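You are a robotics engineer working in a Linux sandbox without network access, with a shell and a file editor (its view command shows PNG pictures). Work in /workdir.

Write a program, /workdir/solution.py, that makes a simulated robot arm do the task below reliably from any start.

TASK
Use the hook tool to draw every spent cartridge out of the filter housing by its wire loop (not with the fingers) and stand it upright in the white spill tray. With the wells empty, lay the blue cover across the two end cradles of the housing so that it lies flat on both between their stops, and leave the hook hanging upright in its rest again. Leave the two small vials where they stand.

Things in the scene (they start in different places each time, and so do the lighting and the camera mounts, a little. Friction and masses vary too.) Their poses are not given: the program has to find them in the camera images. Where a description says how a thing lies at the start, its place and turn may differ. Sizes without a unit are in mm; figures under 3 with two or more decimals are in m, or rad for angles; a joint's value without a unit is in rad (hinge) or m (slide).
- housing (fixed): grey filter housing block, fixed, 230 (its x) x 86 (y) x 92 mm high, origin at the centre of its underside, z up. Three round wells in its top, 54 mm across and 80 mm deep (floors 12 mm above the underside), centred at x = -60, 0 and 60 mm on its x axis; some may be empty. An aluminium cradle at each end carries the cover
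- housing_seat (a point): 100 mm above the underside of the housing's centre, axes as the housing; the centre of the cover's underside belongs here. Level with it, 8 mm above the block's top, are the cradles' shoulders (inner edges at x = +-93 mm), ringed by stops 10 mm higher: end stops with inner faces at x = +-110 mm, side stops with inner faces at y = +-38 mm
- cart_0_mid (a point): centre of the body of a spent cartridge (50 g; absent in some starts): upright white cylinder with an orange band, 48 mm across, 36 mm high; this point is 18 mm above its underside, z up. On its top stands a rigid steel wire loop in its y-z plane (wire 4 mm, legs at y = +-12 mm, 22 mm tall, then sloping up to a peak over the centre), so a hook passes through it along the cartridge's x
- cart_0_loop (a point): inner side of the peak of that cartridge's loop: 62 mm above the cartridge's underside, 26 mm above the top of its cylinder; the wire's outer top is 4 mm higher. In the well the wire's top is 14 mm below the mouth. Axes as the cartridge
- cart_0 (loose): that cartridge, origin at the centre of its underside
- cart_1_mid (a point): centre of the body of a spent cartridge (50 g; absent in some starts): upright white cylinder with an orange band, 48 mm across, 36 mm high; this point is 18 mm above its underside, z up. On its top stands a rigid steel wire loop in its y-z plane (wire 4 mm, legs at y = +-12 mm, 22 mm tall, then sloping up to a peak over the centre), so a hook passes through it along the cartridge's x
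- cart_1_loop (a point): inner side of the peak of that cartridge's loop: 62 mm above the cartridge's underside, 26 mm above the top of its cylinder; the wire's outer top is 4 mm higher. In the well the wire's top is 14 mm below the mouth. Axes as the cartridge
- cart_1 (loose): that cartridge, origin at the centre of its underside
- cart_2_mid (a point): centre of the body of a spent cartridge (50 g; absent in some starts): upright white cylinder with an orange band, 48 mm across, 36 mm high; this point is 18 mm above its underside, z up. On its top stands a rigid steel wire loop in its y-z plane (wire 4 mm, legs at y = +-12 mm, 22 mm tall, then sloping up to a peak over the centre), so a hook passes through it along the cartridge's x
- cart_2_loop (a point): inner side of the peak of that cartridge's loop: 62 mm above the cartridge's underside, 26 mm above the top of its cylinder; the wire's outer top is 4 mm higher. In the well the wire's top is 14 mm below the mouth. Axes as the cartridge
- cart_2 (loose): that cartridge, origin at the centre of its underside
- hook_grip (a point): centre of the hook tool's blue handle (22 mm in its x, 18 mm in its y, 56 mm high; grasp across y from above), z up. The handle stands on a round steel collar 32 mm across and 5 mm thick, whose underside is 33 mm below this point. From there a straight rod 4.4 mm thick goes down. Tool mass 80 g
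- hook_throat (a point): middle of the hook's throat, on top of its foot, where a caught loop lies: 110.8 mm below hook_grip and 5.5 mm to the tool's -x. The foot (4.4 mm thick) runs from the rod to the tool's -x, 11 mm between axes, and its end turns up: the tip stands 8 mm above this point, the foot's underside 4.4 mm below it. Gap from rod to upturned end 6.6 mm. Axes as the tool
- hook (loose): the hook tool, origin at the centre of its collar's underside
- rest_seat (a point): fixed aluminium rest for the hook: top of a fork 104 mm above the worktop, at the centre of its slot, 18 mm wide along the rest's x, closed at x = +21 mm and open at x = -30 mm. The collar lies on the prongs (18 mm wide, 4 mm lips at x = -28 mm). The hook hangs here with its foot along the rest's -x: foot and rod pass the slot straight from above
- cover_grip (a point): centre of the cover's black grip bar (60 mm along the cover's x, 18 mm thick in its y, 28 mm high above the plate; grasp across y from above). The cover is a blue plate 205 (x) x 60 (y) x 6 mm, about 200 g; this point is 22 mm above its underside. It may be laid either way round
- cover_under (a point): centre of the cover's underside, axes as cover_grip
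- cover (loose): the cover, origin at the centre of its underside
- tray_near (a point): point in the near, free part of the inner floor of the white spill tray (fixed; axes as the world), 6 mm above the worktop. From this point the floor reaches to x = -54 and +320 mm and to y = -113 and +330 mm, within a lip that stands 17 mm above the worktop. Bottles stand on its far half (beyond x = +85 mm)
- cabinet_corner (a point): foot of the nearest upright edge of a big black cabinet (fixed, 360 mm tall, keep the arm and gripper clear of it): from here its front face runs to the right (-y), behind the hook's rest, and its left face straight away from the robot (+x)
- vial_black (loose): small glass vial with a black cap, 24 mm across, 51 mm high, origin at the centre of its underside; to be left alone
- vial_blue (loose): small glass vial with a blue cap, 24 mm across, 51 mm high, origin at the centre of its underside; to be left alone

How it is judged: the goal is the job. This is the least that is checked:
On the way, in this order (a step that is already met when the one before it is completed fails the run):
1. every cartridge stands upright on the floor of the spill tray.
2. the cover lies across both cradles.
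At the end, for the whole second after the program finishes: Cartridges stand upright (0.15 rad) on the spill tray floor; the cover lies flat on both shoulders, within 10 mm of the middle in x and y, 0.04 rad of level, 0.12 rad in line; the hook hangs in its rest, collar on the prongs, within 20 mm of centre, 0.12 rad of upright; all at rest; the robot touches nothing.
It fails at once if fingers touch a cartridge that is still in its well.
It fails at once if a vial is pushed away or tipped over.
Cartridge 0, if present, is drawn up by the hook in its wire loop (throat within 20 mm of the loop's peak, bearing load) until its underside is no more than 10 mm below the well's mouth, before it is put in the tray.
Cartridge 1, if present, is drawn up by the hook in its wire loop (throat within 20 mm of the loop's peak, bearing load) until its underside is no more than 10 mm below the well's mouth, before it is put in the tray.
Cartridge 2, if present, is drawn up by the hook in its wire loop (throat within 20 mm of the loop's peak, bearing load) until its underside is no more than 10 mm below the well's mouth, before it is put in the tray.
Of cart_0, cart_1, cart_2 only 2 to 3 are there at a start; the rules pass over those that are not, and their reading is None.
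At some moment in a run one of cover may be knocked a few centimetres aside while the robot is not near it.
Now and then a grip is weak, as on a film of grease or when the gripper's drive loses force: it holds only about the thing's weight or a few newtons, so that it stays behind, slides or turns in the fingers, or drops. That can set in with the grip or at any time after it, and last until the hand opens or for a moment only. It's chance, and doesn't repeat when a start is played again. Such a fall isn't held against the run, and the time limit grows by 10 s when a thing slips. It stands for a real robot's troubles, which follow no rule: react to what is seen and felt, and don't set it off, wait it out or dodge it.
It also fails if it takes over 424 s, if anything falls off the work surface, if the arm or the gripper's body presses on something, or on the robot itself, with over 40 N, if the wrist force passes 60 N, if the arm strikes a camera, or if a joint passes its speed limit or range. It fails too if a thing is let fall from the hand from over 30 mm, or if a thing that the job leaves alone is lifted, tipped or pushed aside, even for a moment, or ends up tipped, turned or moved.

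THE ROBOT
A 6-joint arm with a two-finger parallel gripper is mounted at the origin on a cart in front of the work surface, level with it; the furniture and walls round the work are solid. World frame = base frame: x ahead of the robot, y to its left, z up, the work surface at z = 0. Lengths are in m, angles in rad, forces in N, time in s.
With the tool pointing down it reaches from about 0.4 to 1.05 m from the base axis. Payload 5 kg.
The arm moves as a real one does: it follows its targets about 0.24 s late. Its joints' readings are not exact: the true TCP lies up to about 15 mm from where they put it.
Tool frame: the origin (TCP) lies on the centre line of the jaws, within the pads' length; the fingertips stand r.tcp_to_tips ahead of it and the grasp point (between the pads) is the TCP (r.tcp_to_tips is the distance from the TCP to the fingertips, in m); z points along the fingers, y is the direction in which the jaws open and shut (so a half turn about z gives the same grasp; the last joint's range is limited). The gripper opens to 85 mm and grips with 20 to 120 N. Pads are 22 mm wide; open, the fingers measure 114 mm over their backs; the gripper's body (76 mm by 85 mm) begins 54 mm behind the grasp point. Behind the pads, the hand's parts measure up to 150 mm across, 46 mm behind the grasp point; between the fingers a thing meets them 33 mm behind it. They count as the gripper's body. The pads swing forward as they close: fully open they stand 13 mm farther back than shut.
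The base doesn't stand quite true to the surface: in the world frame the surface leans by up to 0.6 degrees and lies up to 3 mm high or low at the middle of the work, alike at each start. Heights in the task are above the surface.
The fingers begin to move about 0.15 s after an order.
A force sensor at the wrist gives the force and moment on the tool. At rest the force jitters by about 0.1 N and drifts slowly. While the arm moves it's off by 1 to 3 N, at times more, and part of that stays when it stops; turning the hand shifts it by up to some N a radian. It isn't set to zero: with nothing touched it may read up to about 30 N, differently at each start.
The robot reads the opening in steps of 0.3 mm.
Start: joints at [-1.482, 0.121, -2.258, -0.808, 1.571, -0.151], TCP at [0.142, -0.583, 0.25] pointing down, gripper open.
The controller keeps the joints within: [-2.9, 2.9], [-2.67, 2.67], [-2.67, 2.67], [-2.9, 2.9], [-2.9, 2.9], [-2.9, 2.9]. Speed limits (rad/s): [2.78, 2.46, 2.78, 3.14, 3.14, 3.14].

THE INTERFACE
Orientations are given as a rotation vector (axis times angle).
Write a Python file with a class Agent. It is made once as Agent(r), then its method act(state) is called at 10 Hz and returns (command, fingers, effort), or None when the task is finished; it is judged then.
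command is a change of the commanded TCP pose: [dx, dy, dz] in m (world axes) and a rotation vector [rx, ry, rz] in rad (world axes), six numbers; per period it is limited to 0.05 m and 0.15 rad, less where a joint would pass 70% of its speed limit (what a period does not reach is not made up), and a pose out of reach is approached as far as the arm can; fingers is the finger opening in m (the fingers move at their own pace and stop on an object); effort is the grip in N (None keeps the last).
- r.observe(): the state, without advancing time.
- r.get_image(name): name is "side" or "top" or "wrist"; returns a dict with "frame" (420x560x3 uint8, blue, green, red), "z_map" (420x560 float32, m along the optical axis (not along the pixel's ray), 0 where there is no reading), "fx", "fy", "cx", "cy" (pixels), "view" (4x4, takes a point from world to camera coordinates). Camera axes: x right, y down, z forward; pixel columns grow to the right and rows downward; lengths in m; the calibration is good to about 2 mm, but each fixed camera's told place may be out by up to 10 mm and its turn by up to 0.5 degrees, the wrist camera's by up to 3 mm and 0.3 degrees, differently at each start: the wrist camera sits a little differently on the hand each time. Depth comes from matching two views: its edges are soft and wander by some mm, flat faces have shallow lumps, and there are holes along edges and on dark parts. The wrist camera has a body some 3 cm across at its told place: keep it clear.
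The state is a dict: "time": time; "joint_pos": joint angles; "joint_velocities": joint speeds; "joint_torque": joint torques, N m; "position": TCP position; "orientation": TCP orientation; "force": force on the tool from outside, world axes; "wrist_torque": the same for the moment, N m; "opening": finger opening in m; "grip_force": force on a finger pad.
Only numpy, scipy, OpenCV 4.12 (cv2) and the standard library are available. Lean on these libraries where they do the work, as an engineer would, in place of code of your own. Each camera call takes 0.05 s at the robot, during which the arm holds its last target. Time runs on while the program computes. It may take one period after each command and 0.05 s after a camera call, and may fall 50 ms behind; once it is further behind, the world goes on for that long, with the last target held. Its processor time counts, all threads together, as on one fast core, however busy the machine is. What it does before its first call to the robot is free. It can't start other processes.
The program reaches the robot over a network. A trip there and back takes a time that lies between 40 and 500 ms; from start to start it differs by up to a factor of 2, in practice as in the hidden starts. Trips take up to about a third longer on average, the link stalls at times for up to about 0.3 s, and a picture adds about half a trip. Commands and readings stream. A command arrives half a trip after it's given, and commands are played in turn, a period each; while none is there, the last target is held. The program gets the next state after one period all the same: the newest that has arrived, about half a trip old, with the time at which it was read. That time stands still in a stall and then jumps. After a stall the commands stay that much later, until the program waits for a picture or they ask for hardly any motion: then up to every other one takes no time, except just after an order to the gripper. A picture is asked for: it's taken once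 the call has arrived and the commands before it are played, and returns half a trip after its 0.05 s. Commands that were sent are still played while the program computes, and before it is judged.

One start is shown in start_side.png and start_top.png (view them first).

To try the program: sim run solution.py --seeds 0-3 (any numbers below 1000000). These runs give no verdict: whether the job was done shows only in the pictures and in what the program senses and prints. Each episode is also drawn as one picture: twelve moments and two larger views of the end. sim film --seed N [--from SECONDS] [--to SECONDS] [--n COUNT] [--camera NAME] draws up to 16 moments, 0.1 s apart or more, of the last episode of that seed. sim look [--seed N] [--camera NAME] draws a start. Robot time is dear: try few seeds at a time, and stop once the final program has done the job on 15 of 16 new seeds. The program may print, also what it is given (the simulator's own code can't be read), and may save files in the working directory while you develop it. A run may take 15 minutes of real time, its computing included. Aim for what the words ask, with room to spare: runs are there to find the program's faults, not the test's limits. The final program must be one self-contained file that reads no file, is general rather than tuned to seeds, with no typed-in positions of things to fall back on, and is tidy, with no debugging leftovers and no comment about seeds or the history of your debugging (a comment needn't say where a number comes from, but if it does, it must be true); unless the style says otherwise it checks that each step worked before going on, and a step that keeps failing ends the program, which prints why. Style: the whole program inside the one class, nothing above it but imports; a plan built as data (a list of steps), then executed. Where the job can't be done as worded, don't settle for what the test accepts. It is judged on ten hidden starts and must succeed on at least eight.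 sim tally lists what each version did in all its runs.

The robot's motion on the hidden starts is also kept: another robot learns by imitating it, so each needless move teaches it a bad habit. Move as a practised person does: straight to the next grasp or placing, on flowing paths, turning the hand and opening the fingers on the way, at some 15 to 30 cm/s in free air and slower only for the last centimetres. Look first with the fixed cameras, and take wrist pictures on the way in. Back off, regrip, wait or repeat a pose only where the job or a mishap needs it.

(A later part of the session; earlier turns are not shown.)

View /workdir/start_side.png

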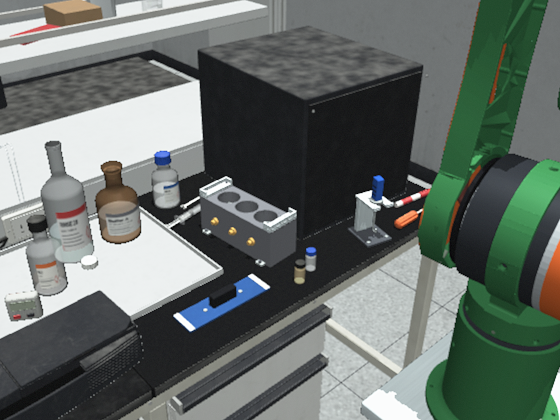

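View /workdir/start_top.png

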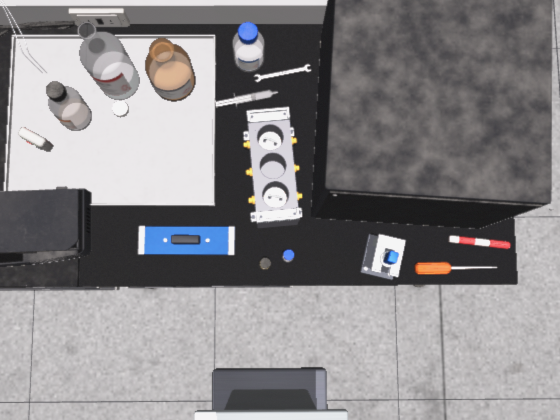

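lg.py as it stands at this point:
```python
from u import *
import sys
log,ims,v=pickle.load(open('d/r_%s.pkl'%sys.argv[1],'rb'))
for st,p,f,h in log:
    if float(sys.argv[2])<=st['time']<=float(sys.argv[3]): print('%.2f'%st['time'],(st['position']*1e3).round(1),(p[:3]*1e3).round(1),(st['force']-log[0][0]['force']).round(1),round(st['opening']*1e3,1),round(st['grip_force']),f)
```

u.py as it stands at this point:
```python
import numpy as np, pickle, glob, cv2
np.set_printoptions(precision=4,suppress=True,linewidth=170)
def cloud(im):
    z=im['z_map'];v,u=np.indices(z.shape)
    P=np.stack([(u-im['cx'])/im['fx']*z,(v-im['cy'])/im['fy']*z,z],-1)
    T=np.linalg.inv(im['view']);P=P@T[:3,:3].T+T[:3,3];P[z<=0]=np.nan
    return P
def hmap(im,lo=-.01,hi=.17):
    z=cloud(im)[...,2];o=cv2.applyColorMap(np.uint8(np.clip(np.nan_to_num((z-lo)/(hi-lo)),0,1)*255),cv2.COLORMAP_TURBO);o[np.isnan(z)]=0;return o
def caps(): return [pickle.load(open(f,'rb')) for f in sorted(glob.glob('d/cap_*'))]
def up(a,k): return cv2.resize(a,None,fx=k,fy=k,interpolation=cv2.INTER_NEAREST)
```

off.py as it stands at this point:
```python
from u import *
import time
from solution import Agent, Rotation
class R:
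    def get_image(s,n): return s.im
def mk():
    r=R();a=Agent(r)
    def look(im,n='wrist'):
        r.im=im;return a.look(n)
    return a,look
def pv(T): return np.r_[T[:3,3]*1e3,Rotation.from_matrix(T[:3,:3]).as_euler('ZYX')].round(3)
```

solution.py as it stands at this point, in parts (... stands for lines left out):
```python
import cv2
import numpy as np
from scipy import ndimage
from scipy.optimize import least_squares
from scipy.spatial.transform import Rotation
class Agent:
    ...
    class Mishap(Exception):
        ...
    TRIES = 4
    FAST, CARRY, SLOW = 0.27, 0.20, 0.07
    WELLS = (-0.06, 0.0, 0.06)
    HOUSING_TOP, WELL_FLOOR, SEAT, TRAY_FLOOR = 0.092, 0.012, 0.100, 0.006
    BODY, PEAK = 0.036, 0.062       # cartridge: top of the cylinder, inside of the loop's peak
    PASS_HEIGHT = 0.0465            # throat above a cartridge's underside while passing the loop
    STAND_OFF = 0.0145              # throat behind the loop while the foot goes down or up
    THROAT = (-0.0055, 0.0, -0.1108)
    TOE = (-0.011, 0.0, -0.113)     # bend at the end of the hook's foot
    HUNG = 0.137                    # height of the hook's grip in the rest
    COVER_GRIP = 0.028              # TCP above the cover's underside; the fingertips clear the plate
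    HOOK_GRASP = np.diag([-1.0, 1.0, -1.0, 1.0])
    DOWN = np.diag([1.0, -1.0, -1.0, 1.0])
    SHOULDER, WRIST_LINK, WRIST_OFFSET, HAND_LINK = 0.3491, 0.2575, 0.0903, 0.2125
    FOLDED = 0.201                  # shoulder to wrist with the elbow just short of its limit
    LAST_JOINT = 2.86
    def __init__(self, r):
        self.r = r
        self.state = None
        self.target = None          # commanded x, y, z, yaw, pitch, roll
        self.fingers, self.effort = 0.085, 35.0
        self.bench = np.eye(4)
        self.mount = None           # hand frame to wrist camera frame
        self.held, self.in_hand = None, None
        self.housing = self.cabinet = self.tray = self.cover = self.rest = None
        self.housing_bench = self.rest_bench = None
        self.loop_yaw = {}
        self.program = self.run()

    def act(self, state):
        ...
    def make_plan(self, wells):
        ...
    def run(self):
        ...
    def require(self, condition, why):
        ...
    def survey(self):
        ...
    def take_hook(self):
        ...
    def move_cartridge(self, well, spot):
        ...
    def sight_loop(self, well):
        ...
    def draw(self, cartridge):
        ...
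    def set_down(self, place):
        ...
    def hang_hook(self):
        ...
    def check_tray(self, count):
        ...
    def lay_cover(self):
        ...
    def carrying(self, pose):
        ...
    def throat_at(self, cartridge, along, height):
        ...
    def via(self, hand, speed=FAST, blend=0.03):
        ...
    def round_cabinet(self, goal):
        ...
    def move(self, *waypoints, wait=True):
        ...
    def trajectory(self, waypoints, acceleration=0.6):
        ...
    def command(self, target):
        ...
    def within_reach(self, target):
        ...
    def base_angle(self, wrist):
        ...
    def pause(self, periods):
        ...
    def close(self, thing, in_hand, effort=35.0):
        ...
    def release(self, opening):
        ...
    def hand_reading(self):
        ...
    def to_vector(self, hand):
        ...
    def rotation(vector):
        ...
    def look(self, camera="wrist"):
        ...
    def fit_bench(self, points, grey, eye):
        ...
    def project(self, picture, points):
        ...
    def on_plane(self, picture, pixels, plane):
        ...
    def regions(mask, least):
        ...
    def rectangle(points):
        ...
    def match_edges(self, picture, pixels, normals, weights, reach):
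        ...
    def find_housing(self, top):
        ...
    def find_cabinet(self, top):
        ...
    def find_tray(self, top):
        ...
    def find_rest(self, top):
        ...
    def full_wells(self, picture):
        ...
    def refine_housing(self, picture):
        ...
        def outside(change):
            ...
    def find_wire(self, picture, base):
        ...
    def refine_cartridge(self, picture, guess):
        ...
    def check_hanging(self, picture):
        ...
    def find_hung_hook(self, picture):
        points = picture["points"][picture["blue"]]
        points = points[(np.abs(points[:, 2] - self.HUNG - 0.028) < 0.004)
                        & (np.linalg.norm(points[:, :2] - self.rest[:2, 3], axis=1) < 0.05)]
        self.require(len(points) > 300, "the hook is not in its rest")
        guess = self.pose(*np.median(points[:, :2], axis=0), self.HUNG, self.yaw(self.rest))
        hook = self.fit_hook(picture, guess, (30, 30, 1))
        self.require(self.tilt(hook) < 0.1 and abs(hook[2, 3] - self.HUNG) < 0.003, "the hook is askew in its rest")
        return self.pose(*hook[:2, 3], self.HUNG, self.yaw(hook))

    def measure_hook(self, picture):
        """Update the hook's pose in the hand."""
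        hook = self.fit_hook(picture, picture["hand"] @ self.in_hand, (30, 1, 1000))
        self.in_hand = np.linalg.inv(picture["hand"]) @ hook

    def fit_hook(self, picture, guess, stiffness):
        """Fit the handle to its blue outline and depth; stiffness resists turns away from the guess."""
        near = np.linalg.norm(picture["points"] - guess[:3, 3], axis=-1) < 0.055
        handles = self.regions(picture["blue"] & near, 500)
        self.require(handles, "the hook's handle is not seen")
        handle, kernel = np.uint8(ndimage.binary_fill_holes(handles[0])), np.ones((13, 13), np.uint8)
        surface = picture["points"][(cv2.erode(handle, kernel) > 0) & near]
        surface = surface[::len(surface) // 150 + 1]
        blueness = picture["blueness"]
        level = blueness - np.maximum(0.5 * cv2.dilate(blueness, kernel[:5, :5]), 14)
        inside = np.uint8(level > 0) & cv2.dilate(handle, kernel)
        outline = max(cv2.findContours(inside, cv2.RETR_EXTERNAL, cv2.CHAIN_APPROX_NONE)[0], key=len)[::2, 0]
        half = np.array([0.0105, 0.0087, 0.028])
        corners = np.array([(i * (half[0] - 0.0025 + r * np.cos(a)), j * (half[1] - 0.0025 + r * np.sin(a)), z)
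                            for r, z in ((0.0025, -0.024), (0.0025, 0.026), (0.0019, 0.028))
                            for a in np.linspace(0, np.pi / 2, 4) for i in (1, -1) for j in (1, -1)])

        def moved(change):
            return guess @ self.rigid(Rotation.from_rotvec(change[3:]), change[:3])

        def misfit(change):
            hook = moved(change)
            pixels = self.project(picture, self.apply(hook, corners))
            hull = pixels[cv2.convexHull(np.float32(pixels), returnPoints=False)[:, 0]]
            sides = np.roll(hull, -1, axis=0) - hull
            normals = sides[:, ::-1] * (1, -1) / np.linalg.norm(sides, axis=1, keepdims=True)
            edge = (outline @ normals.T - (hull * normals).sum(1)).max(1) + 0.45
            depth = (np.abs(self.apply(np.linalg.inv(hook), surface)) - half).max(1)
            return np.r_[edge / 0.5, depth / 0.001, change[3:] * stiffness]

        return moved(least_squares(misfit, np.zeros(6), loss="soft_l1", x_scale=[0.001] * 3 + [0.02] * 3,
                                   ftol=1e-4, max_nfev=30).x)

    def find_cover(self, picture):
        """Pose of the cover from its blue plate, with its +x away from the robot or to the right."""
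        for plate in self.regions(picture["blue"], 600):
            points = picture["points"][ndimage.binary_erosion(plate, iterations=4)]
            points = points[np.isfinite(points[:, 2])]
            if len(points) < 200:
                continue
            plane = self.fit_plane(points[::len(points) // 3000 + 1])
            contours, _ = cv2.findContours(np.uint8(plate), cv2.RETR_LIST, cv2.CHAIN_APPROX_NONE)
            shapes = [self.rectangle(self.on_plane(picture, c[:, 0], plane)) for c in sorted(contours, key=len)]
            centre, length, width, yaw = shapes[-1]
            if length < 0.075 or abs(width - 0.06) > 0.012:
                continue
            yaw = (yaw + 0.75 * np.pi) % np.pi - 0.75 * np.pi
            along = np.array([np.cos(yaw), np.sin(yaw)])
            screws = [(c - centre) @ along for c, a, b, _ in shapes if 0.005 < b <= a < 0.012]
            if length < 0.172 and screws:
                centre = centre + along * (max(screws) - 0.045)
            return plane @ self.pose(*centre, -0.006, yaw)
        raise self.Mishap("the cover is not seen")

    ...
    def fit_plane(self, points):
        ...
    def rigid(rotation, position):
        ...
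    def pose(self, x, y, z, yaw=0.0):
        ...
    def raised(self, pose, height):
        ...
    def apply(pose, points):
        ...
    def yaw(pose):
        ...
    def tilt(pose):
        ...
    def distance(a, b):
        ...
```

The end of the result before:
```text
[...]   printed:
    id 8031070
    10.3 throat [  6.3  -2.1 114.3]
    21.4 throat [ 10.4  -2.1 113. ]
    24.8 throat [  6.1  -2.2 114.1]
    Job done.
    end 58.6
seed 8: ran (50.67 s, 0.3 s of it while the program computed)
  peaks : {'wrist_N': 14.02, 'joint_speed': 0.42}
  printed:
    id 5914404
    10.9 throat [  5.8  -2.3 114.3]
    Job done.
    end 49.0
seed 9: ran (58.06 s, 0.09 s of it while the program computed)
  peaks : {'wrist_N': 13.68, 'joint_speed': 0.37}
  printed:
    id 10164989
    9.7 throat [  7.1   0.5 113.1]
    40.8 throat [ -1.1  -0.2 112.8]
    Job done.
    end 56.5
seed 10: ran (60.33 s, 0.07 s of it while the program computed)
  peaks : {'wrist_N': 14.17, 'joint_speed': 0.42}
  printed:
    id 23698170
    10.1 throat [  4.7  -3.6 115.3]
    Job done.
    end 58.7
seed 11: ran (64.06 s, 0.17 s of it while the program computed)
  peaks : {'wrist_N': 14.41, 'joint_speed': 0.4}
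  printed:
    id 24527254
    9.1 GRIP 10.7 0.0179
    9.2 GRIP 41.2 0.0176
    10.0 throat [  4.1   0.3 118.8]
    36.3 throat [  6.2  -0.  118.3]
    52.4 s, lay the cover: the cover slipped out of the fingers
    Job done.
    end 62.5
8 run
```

```bash
cd /workdir; sim film --seed 5 --from 43 --to 50 --n 12; sim film --seed 11 --from 51.2 --to 53 --n 8; python3 lg.py 24527254 8.7 9.5;python3 lg.py 24527254 50.5 53; python3 -c "
from u import *
o=[]
for id,t in(('8031070',21.4),('10164989',40.8),('7739414',41.3)):
    log,ims,v=pickle.load(open('d/r_%s.pkl'%id,'rb'));im=min(ims,key=lambda i:abs(i['t']-t));o.append(up(im['frame'][150:,150:330],3))
cv2.imwrite('a.png',np.hstack(o))"
```

View /workdir/a.png

```text
picture: /workdir/pics/part_0_5.png
picture: /workdir/pics/part_1_11.png
8.73 [434.7 -50.7 281.1] [462.8  11.5 276.2] [-0.2  0.2 -0.6] 17.6 37 0.0
8.82 [436.8 -40.7 279.8] [469.2  18.9 274.7] [-0.6 -0.6 -0.5] 17.6 37 0.0
8.93 [440.8 -30.3 279. ] [476.7  23.8 272.4] [-0.3 -0.8  0.2] 17.6 37 0.0
9.03 [445.7 -20.2 278.4] [485.3  26.  269.3] [-0.5 -1.1 -0.7] 17.6 37 0.0
9.12 [450.6 -10.  277.7] [494.8  25.7 265.5] [-0.6 -1.3 -0.6] 17.9 11 0.0
9.22 [455.7  -0.1 277.1] [505.1  22.8 260.9] [ 0.1 -0.9 -0. ] 17.6 41 0.0
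9.32 [461.3   8.8 276.4] [515.7  18.7 256.1] [-0.2  1.  -0.7] 17.6 41 0.0
9.43 [467.8  16.  275.3] [526.3  14.6 251.2] [-0.5  0.5 -0.8] 17.6 41 0.0
50.52 [447.  265.8  61.8] [449.  266.8  31.4] [ 0.5 -0.1  0.7] 50.0 0 0.05
50.62 [447.1 265.8  51.6] [449.  266.8  31.4] [-0.4  0.2  0.2] 50.0 0 0.05
50.71 [447.3 265.9  45.1] [449.  266.8  31.4] [ 0.3 -0.3  0.1] 50.0 0 0.05
50.81 [447.9 266.1  41.2] [449.  266.8  31.4] [-0.7  0.1  0.1] 50.0 0 0.0
50.91 [449.  266.5  39. ] [449.  266.8  31.4] [-0.3  0.1  0.3] 50.0 0 0.0
51.02 [449.6 266.7  36.5] [449.  266.8  31.4] [ 0.1 -0.1 -0.1] 50.0 0 0.0
51.11 [449.3 266.5  34.1] [449.  266.8  31.4] [ 0.1 -0.1  0. ] 50.0 0 0.0
51.21 [449.  266.4  32.7] [449.  266.8  31.4] [-0.6 -0.1  0. ] 50.0 0 0.0
51.31 [449.1 266.4  32.6] [449.  266.8  31.4] [-0.2 -0.   0.1] 41.8 0 0.0
51.42 [449.4 266.5  32.8] [449.  266.8  31.4] [-0.3 -0.2  0.1] 25.5 0 0.0
51.52 [449.6 266.6  33. ] [449.  266.8  34.3] [-0.2  0.1 -0.7] 17.1 44 0.0
51.62 [449.7 266.7  33. ] [448.8 266.8  43. ] [-3.  -1.1 12.5] 17.1 46 0.0
51.71 [449.6 266.6  32.9] [448.7 266.7  57.5] [-0.6 -0.2 -0.8] 17.6 21 0.0
51.80 [449.5 266.6  32.7] [448.4 266.7  76.6] [ 0.1 -0.1  0.4] 17.9 4 0.0
51.92 [449.3 266.5  32.3] [448.2 266.7  96.2] [-0.1  0.   0.4] 17.9 4 0.0
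52.01 [449.  266.4  32.3] [448.  266.7 115.9] [-0.1  0.1 -0.6] 17.9 4 0.0
52.09 [448.7 266.3  34.3] [447.7 266.6 135.5] [-0.2  0.3 -1.1] 17.9 3 0.0
52.21 [447.8 266.   43.3] [448.1 265.9 154.2] [-0.6 -0.1 -1.2] 17.9 3 0.0
52.31 [447.8 266.   57.2] [450.7 262.9 167.5] [-0.7 -0.1 -0.1] 15.5 0 0.0
52.41 [448.5 266.2  75.1] [450.3 263.4 169.9] [-0.  -0.2 -0.6] 0.8 0 0.05
52.52 [449.3 266.5  96.6] [449.1 264.8 177.4] [-0.9  0.2 -0.5] 0.0 0 0.05
52.62 [449.6 266.6 116.6] [447.9 266.3 184.2] [-0.2  0.4 -0.5] 0.0 0 0.05
52.70 [449.8 266.6 132.9] [447.1 267.2 185.4] [-0.1  0.   0.1] 0.0 0 0.05
52.81 [451.  265.6 152.8] [446.9 267.5 180.5] [-0.  -0.4  0.5] 0.0 0 0.05
52.91 [451.6 264.6 165.9] [447.1 267.4 170.4] [-0.2 -0.5  1. ] 8.4 0 0.05
```

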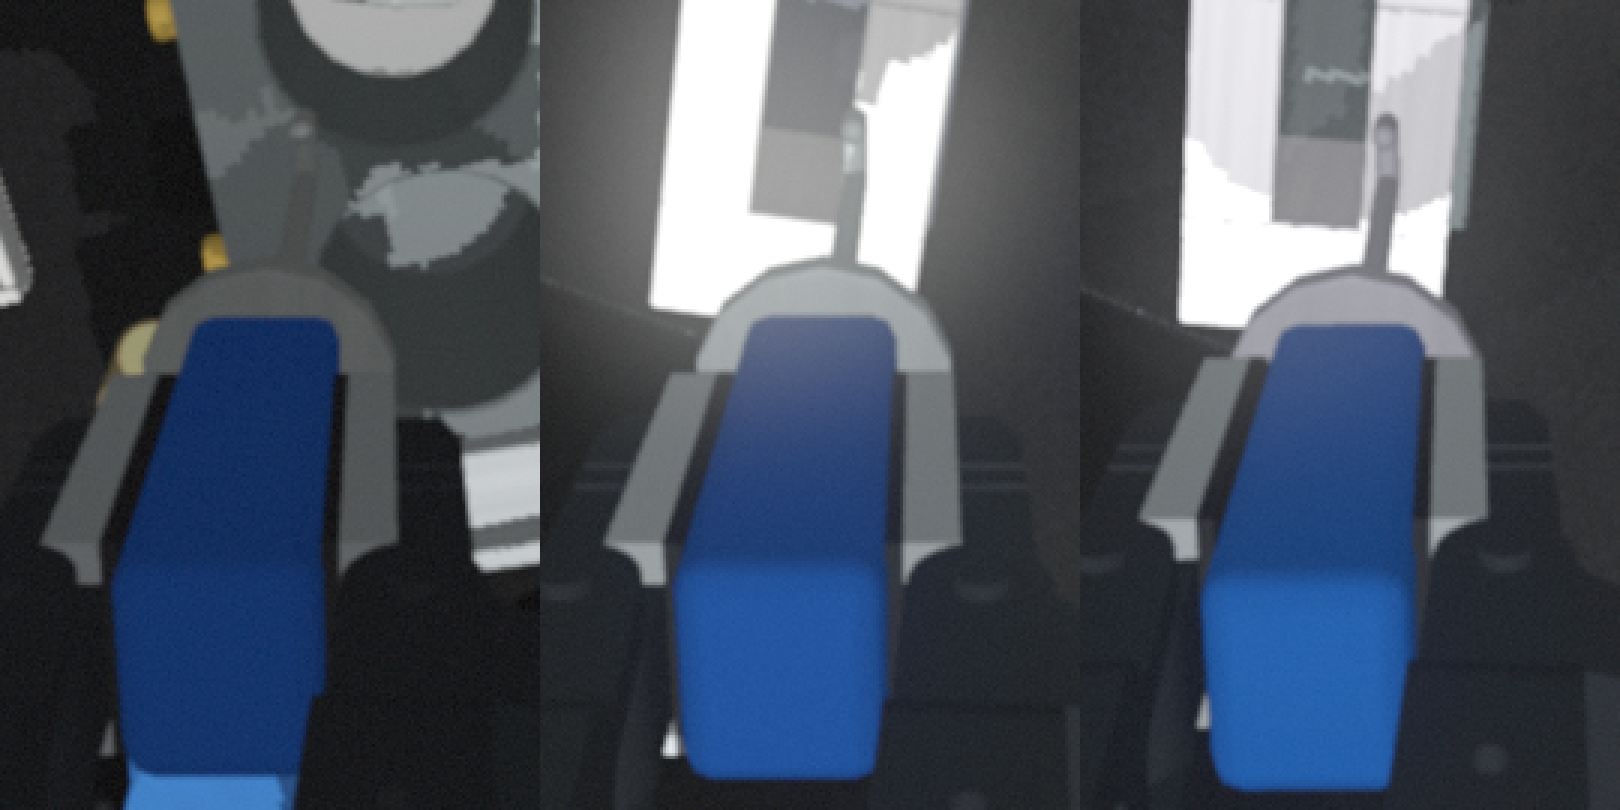

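View /workdir/pics/part_0_5.png

View /workdir/pics/part_1_11.png

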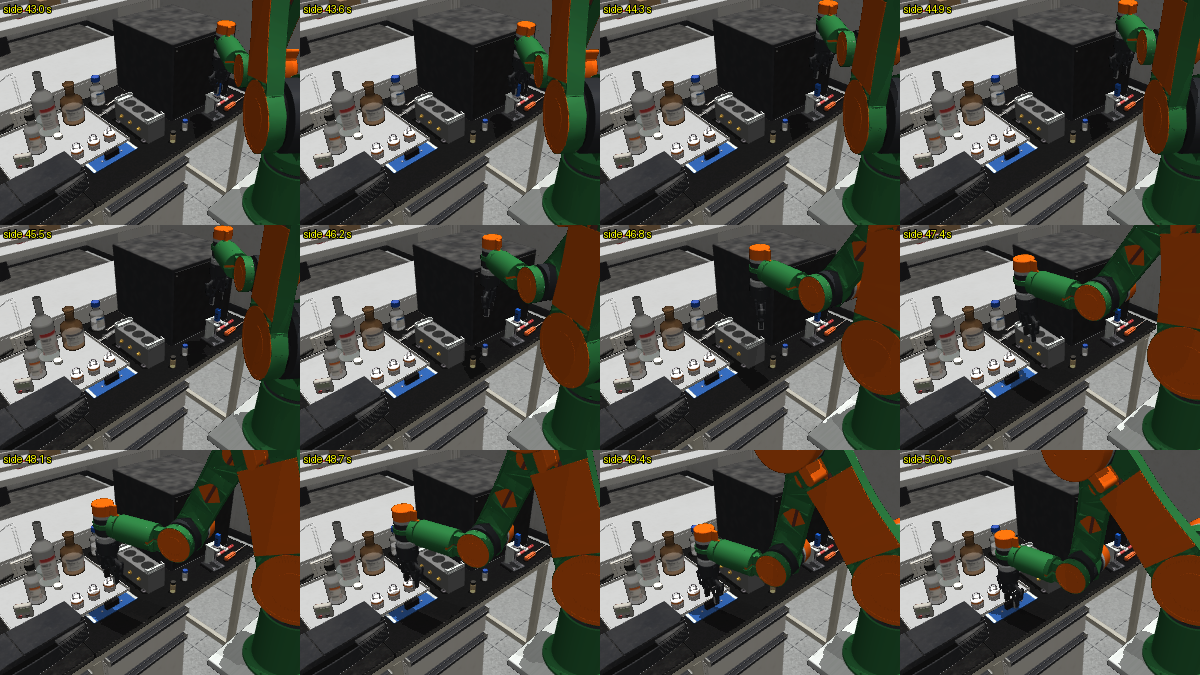

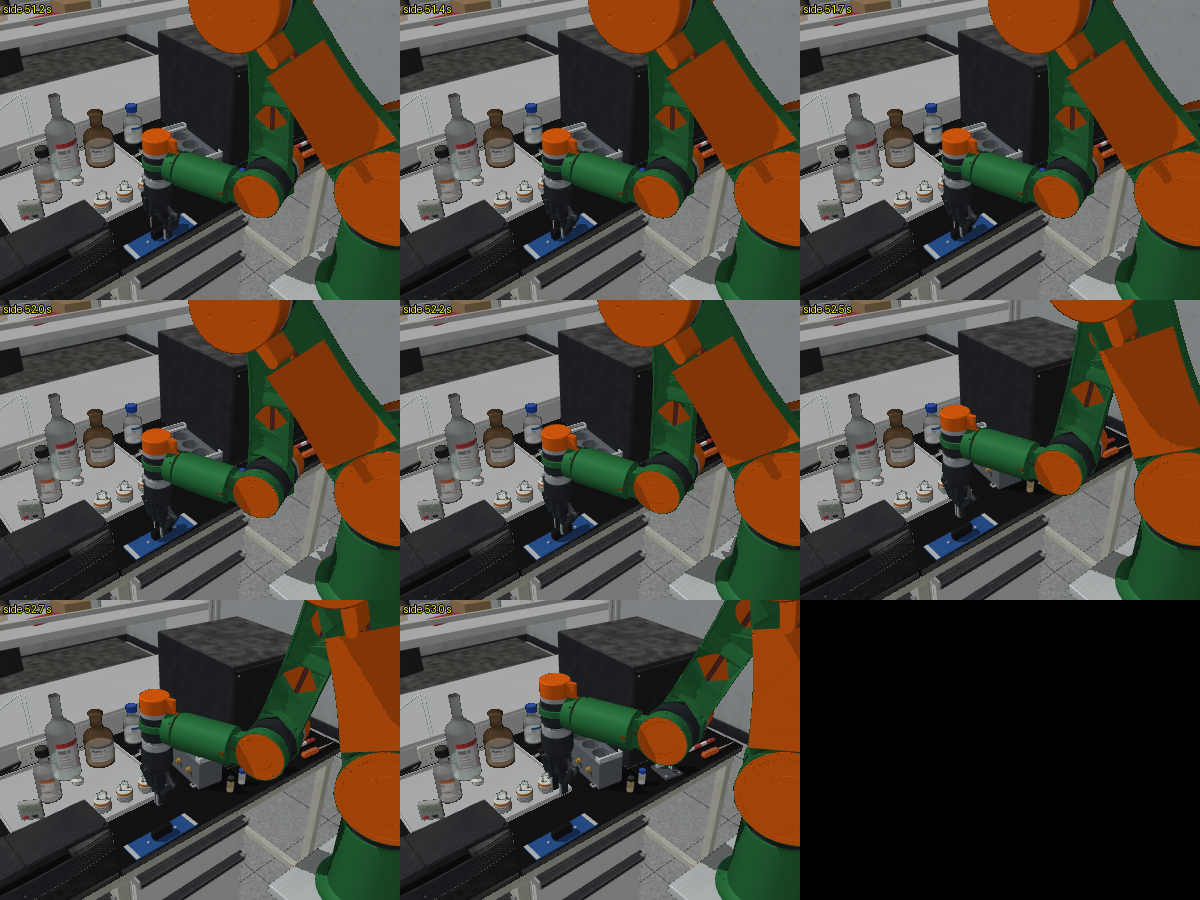

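```bash
cd /workdir; sim film --seed 5 --from 48 --to 50.03 --n 9 --camera wrist; ls -t pics | head -1; cp pics/$(ls -t pics | head -1) a.png
```

View /workdir/a.png

```text
picture: /workdir/pics/part_2_5.png
part_2_5.png
```

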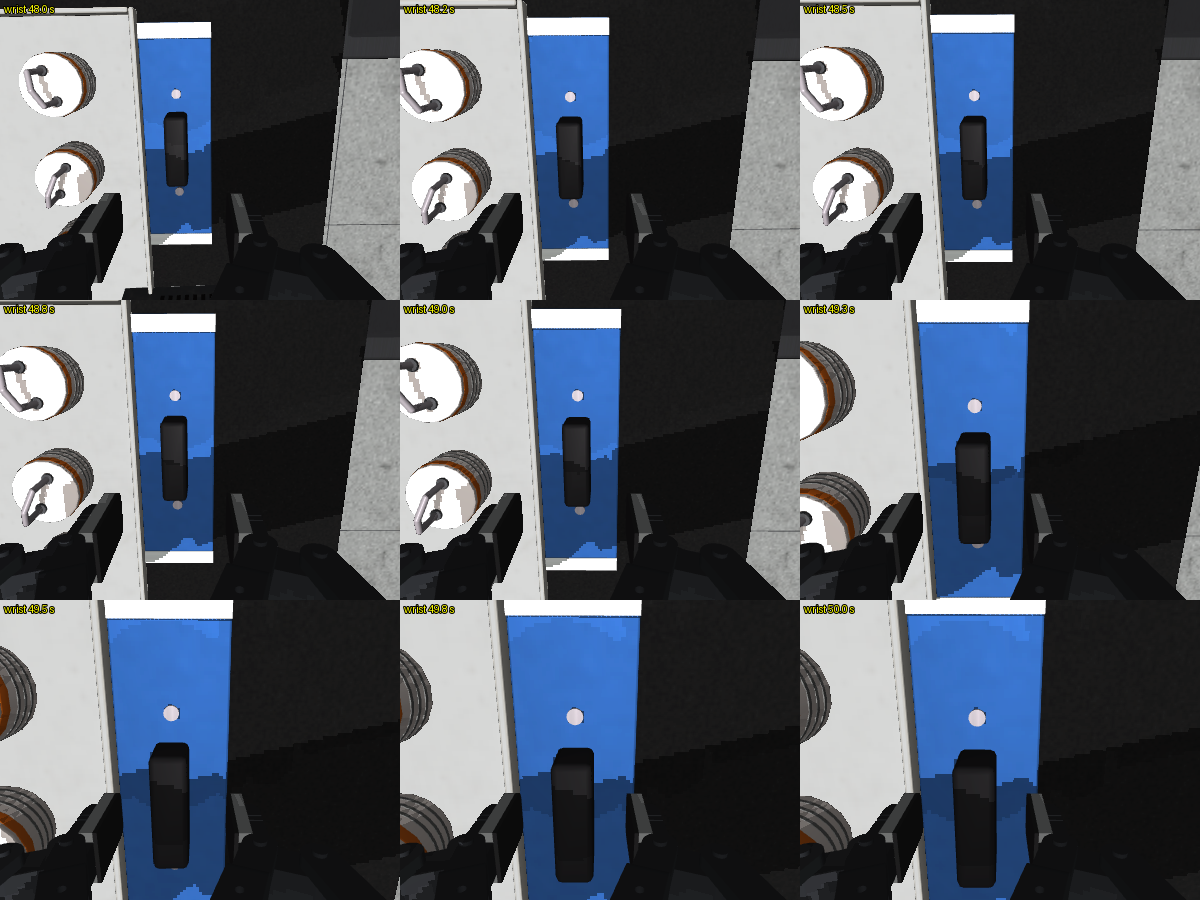

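```bash
cd /workdir; cat > ed.py <<'E'
s=open('solution.py').read()
def rp(a,b):
    global s
    assert a in s,a
    s=s.replace(a,b)
def span(a,b,new):
    global s
    i=s.index(a);j=s.index(b,i);s=s[:i]+new+s[j:]
def save(): open('solution.py','w').write(s)
E
python3 - <<'E'
from ed import *
span("    def measure_hook","        half = np.array",'''    def measure_hook(self, picture):
        """Update the hook's pose in the hand; it can slide and turn only in the plane of the pads."""
        pitch = np.arctan2(-self.in_hand[0, 2], -self.in_hand[2, 2])
        guess = self.rigid(Rotation.from_euler("y", pitch), self.in_hand[:3, 3]) @ self.HOOK_GRASP
        hook = self.fit_hook(picture, picture["hand"] @ guess, (300, 100, 1000))
        self.in_hand = np.linalg.inv(picture["hand"]) @ hook
        self.jaw_offset = self.in_hand[1, 3]

    def fit_hook(self, picture, guess, stiffness):
        """Fit the handle to its blue outline and depth; stiffness resists turns away from the guess."""
        blueness, kernel = picture["blueness"], np.ones((13, 13), np.uint8)
        near = np.linalg.norm(picture["points"] - guess[:3, 3], axis=-1) < 0.07
        handles = self.regions(near & (blueness > np.maximum(0.13 * picture["grey"], 20)), 500)
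        handles = [region for region in handles if picture["blue"][region].mean() > 0.3]
        self.require(handles, "the hook's handle is not seen")
        handle = np.uint8(ndimage.binary_fill_holes(handles[0]))
        surface = picture["points"][(cv2.erode(handle, kernel) > 0) & near]
        surface = surface[::len(surface) // 150 + 1]
        zone = cv2.dilate(handle, kernel)
        inside = zone & (blueness > np.maximum(0.5 * cv2.dilate(blueness, kernel[:5, :5]), 14))
        outline = max(cv2.findContours(inside, cv2.RETR_EXTERNAL, cv2.CHAIN_APPROX_NONE)[0], key=len)[::2, 0]
        blue_behind = cv2.dilate(np.uint8(picture["blue"] & (zone == 0)), kernel, iterations=2)
        outline = outline[blue_behind[outline[:, 1], outline[:, 0]] == 0]
''')
rp("        self.loop_yaw = {}\n","        self.loop_yaw = {}\n        self.jaw_offset = 0.0       # where the wrist camera sees the middle of the jaws, in the hand's y\n")
save()
E
cat > t7.py <<'E'
from off import *
import sys
for f in sorted(glob.glob('d/r_*')):
    log,ims,v=pickle.load(open(f,'rb'));a,look=mk();a.mount=v['mount'];o=[];e=[]
    for k,im in enumerate(ims):
        if im['name']!='wrist' or log[im['n']-1][3]!='hook' or k==0:continue
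        p=look(im)
        if a.in_hand is None:a.in_hand=a.HOOK_GRASP
        a.measure_hook(p);o.append(a.apply(a.in_hand,a.THROAT)*1e3)
        if k<5:
            g=a.in_hand;a.in_hand=a.rigid(Rotation.from_euler('y',.3*(-1)**k),(0,0,-.025))@g;a.measure_hook(p);e.append(np.linalg.norm(a.apply(a.in_hand,a.THROAT)*1e3-o[-1]));a.in_hand=g
    o=np.array(o);print(f,o[:,0].round(1),np.ptp(o,axis=0).round(1),np.round(e,1))
E
python3 t7.py
```

```text
d/r_10164989.pkl [7.  6.6 8.5 7.4 6.8 8.5 6.9 7.6 7.6 8.7] [2.1 0.4 0.3] [ 0.1 48.3]
d/r_23698170.pkl [4.7 5.3 5.  4.7 4.7 5.9 5.2 5.9 5.8 5.9] [1.2 0.3 0.3] [ 0.1 46.8]
d/r_24527254.pkl [4.1 4.  4.5 4.7 4.2 5.2 4.1 4.  6.3 6.5] [2.5 0.4 0.4] [ 0.1 47.6]
d/r_37886423.pkl [6.8 7.1 6.4 6.9 7.4 6.4 7.7] [1.2 0.3 0.4] [ 0.1 46.1]
d/r_37886548.pkl [5.6 6.  4.9 5.6 6.1 6.1 6.1] [1.1 0.2 0.4] [ 5.  45.3]
d/r_37886647.pkl [6.4 6.9 7.1 6.5 6.3 7.2 6.9] [0.8 0.1 0.3] [ 0.1 47.1]
d/r_37887571.pkl [5.1 5.1 5.7 5.  5.  6.2 5.3 4.5 5.1 6.3] [1.7 0.3 0.3] [ 0.1 46.8]
d/r_5914404.pkl [5.8 5.6 6.3 6.  6.2 5.6 6.3] [0.7 0.2 0.2] [ 0.1 46.5]
d/r_7739414.pkl [6.4 6.4 7.3 6.5 6.3 6.6 7.  7.2 6.7 7.9] [1.5 0.2 0.5] [ 0.1 47.5]
d/r_8031070.pkl [6.5 7.2 6.4 6.9 6.3 7.4 6.5 7.4 7.2 7.4] [1.2 0.8 0.4] [ 0.1 47.6]
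d/r_9210557.pkl [5.2 5.5 5.7 5.1 5.4 5.5 7.1] [2.  0.3 0.3] [ 0.1 47.6]
```

```bash
cd /workdir; python3 - <<'E'
from ed import *
span("    def measure_hook","    def find_cover",'''    def measure_hook(self, picture):
        """Update the hook's pose in the hand; it can slide and turn only in the plane of the pads."""
        last = (np.arctan2(-self.in_hand[0, 2], -self.in_hand[2, 2]), self.in_hand[:3, 3])
        slipped = [(pitch, (0, 0, slide)) for pitch in (0, 0.3, -0.3) for slide in (0.005, 0.025)]
        guesses = [picture["hand"] @ self.rigid(Rotation.from_euler("y", pitch), place) @ self.HOOK_GRASP
                   for pitch, place in [last] + slipped]
        self.in_hand = np.linalg.inv(picture["hand"]) @ self.fit_hook(picture, guesses, (300, 20, 1000))
        self.jaw_offset = self.in_hand[1, 3]

    def see_handle(self, picture, place):
        """Outline pixels and surface points of the blue handle near a place."""
        blueness, kernel = picture["blueness"], np.ones((13, 13), np.uint8)
        near = np.linalg.norm(picture["points"] - place, axis=-1) < 0.07
        handles = self.regions(near & (blueness > np.maximum(0.13 * picture["grey"], 20)), 500)
        handles = [region for region in handles if picture["blue"][region].mean() > 0.3]
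        self.require(handles, "the hook's handle is not seen")
        handle = np.uint8(ndimage.binary_fill_holes(handles[0]))
        surface = picture["points"][(cv2.erode(handle, kernel) > 0) & near]
        zone = cv2.dilate(handle, kernel)
        midway = (cv2.dilate(blueness, kernel[:5, :5]) + cv2.erode(blueness, kernel[:5, :5])) / 2
        level = np.where(zone, blueness - np.maximum(midway, 0.25 * np.median(blueness[handles[0]])), -10)
        level[cv2.erode(handle, kernel[:7, :7]) > 0] = 10
        inside = np.uint8(cv2.resize(level, None, fx=3, fy=3) > 0)
        inside = cv2.morphologyEx(inside, cv2.MORPH_OPEN, kernel[:5, :5])
        outline = max(cv2.findContours(inside, cv2.RETR_EXTERNAL, cv2.CHAIN_APPROX_NONE)[0], key=len)[::6, 0]
        blue_behind = cv2.dilate(np.uint8(picture["blue"] & (zone == 0)), kernel, iterations=2)
        outline = outline[blue_behind[outline[:, 1] // 3, outline[:, 0] // 3] == 0]
        return (outline - 1) / 3, surface[::len(surface) // 150 + 1]

    def fit_hook(self, picture, guesses, stiffness):
        """Fit the handle to its outline and depth; stiffness resists turns away from a guess."""
        outline, surface = self.see_handle(picture, guesses[0][:3, 3])
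        half = np.array([0.0105, 0.0087, 0.028])
        corners = np.array([(i * (half[0] - 0.0025 + r * np.cos(a)), j * (half[1] - 0.0025 + r * np.sin(a)), z)
                            for r, z in ((0.0025, -0.024), (0.0025, 0.026), (0.0019, 0.028))
                            for a in np.linspace(0, np.pi / 2, 4) for i in (1, -1) for j in (1, -1)])

        def moved(change, guess):
            return guess @ self.rigid(Rotation.from_rotvec(change[3:]), change[:3])

        def misfit(change, guess):
            hook = moved(change, guess)
            pixels = self.project(picture, self.apply(hook, corners))
            hull = pixels[cv2.convexHull(np.float32(pixels), returnPoints=False)[:, 0]]
            sides = np.roll(hull, -1, axis=0) - hull
            normals = sides[:, ::-1] * (1, -1) / np.linalg.norm(sides, axis=1, keepdims=True)
            edge = (outline @ normals.T - (hull * normals).sum(1)).max(1) + 0.16
            depth = (np.abs(self.apply(np.linalg.inv(hook), surface)) - half).max(1)
            return np.r_[edge / 0.4, depth / 0.001, change[3:] * stiffness]

        fits = []
        for guess in guesses:
            fit = least_squares(misfit, np.zeros(6), args=(guess,), loss="soft_l1",
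                                x_scale=[0.002] * 3 + [0.04] * 3, ftol=1e-4, max_nfev=30)
            fits.append((np.minimum(np.abs(fit.fun), 3).mean(), moved(fit.x, guess)))
            if fits[-1][0] < 0.9:
                break
        error, hook = min(fits, key=lambda fit: fit[0])
        self.err=error
        self.require(error < 1.6, "the hook's handle is not clear")
        return hook

''')
rp("self.fit_hook(picture, guess, (30, 30, 1))","self.fit_hook(picture, [guess], (30, 30, 1))")
save()
E
sed -i 's/o.append(a.apply(a.in_hand,a.THROAT)\*1e3)/&;E.append(a.err)/; s/e=\[\]/e=[];E=[]/; s/np.round(e,1))/np.round(e,1),np.round([min(E),max(E)],2))/' t7.py; python3 t7.py
```

```text
d/r_10164989.pkl [7.  6.7 7.8 7.3 6.8 7.8 7.  7.6 7.6 8.2] [1.4 0.3 0.3] [0. 0.] [0.78 0.85]
d/r_23698170.pkl [5.1 5.6 5.4 5.1 5.1 6.1 5.4 6.  6.1 5.7] [1.  0.2 0.2] [0. 0.] [1.1  1.13]
d/r_24527254.pkl [4.7 4.6 4.8 5.1 4.7 5.5 4.5 4.6 6.8 5.8] [2.3 0.3 0.4] [0. 0.] [0.8  1.16]
d/r_37886423.pkl [6.6 6.7 6.3 6.5 7.1 6.2 7.7] [1.5 0.2 0.4] [0. 0.] [1.08 1.15]
d/r_37886548.pkl [5.6 5.9 5.2 5.7 6.2 6.1 6.2] [1.  0.2 0.4] [0. 0.] [0.93 1.01]
d/r_37886647.pkl [6.3 7.  7.1 6.8 6.3 7.3 7.3] [1.  0.2 0.3] [0. 0.] [0.79 0.86]
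d/r_37887571.pkl [5.3 5.2 5.6 5.3 5.2 6.  5.2 4.9 5.3 6.2] [1.3 0.3 0.2] [0. 0.] [0.79 0.86]
d/r_5914404.pkl [5.9 5.7 6.3 6.1 6.4 5.7 6.5] [0.9 0.3 0.2] [0. 0.] [1.03 1.11]
d/r_7739414.pkl [6.3 6.3 7.  6.3 6.3 6.5 6.8 7.1 6.5 7.2] [0.9 0.1 0.4] [0. 0.] [0.99 1.06]
d/r_8031070.pkl [6.8 7.2 6.7 6.6 6.4 7.4 6.6 7.6 7.3 7.5] [1.1 0.8 0.4] [0. 0.] [1.05 1.12]
d/r_9210557.pkl [5.6 6.  6.1 5.5 6.  6.  6.8] [1.3 0.2 0.3] [0. 0.] [0.76 0.82]
```

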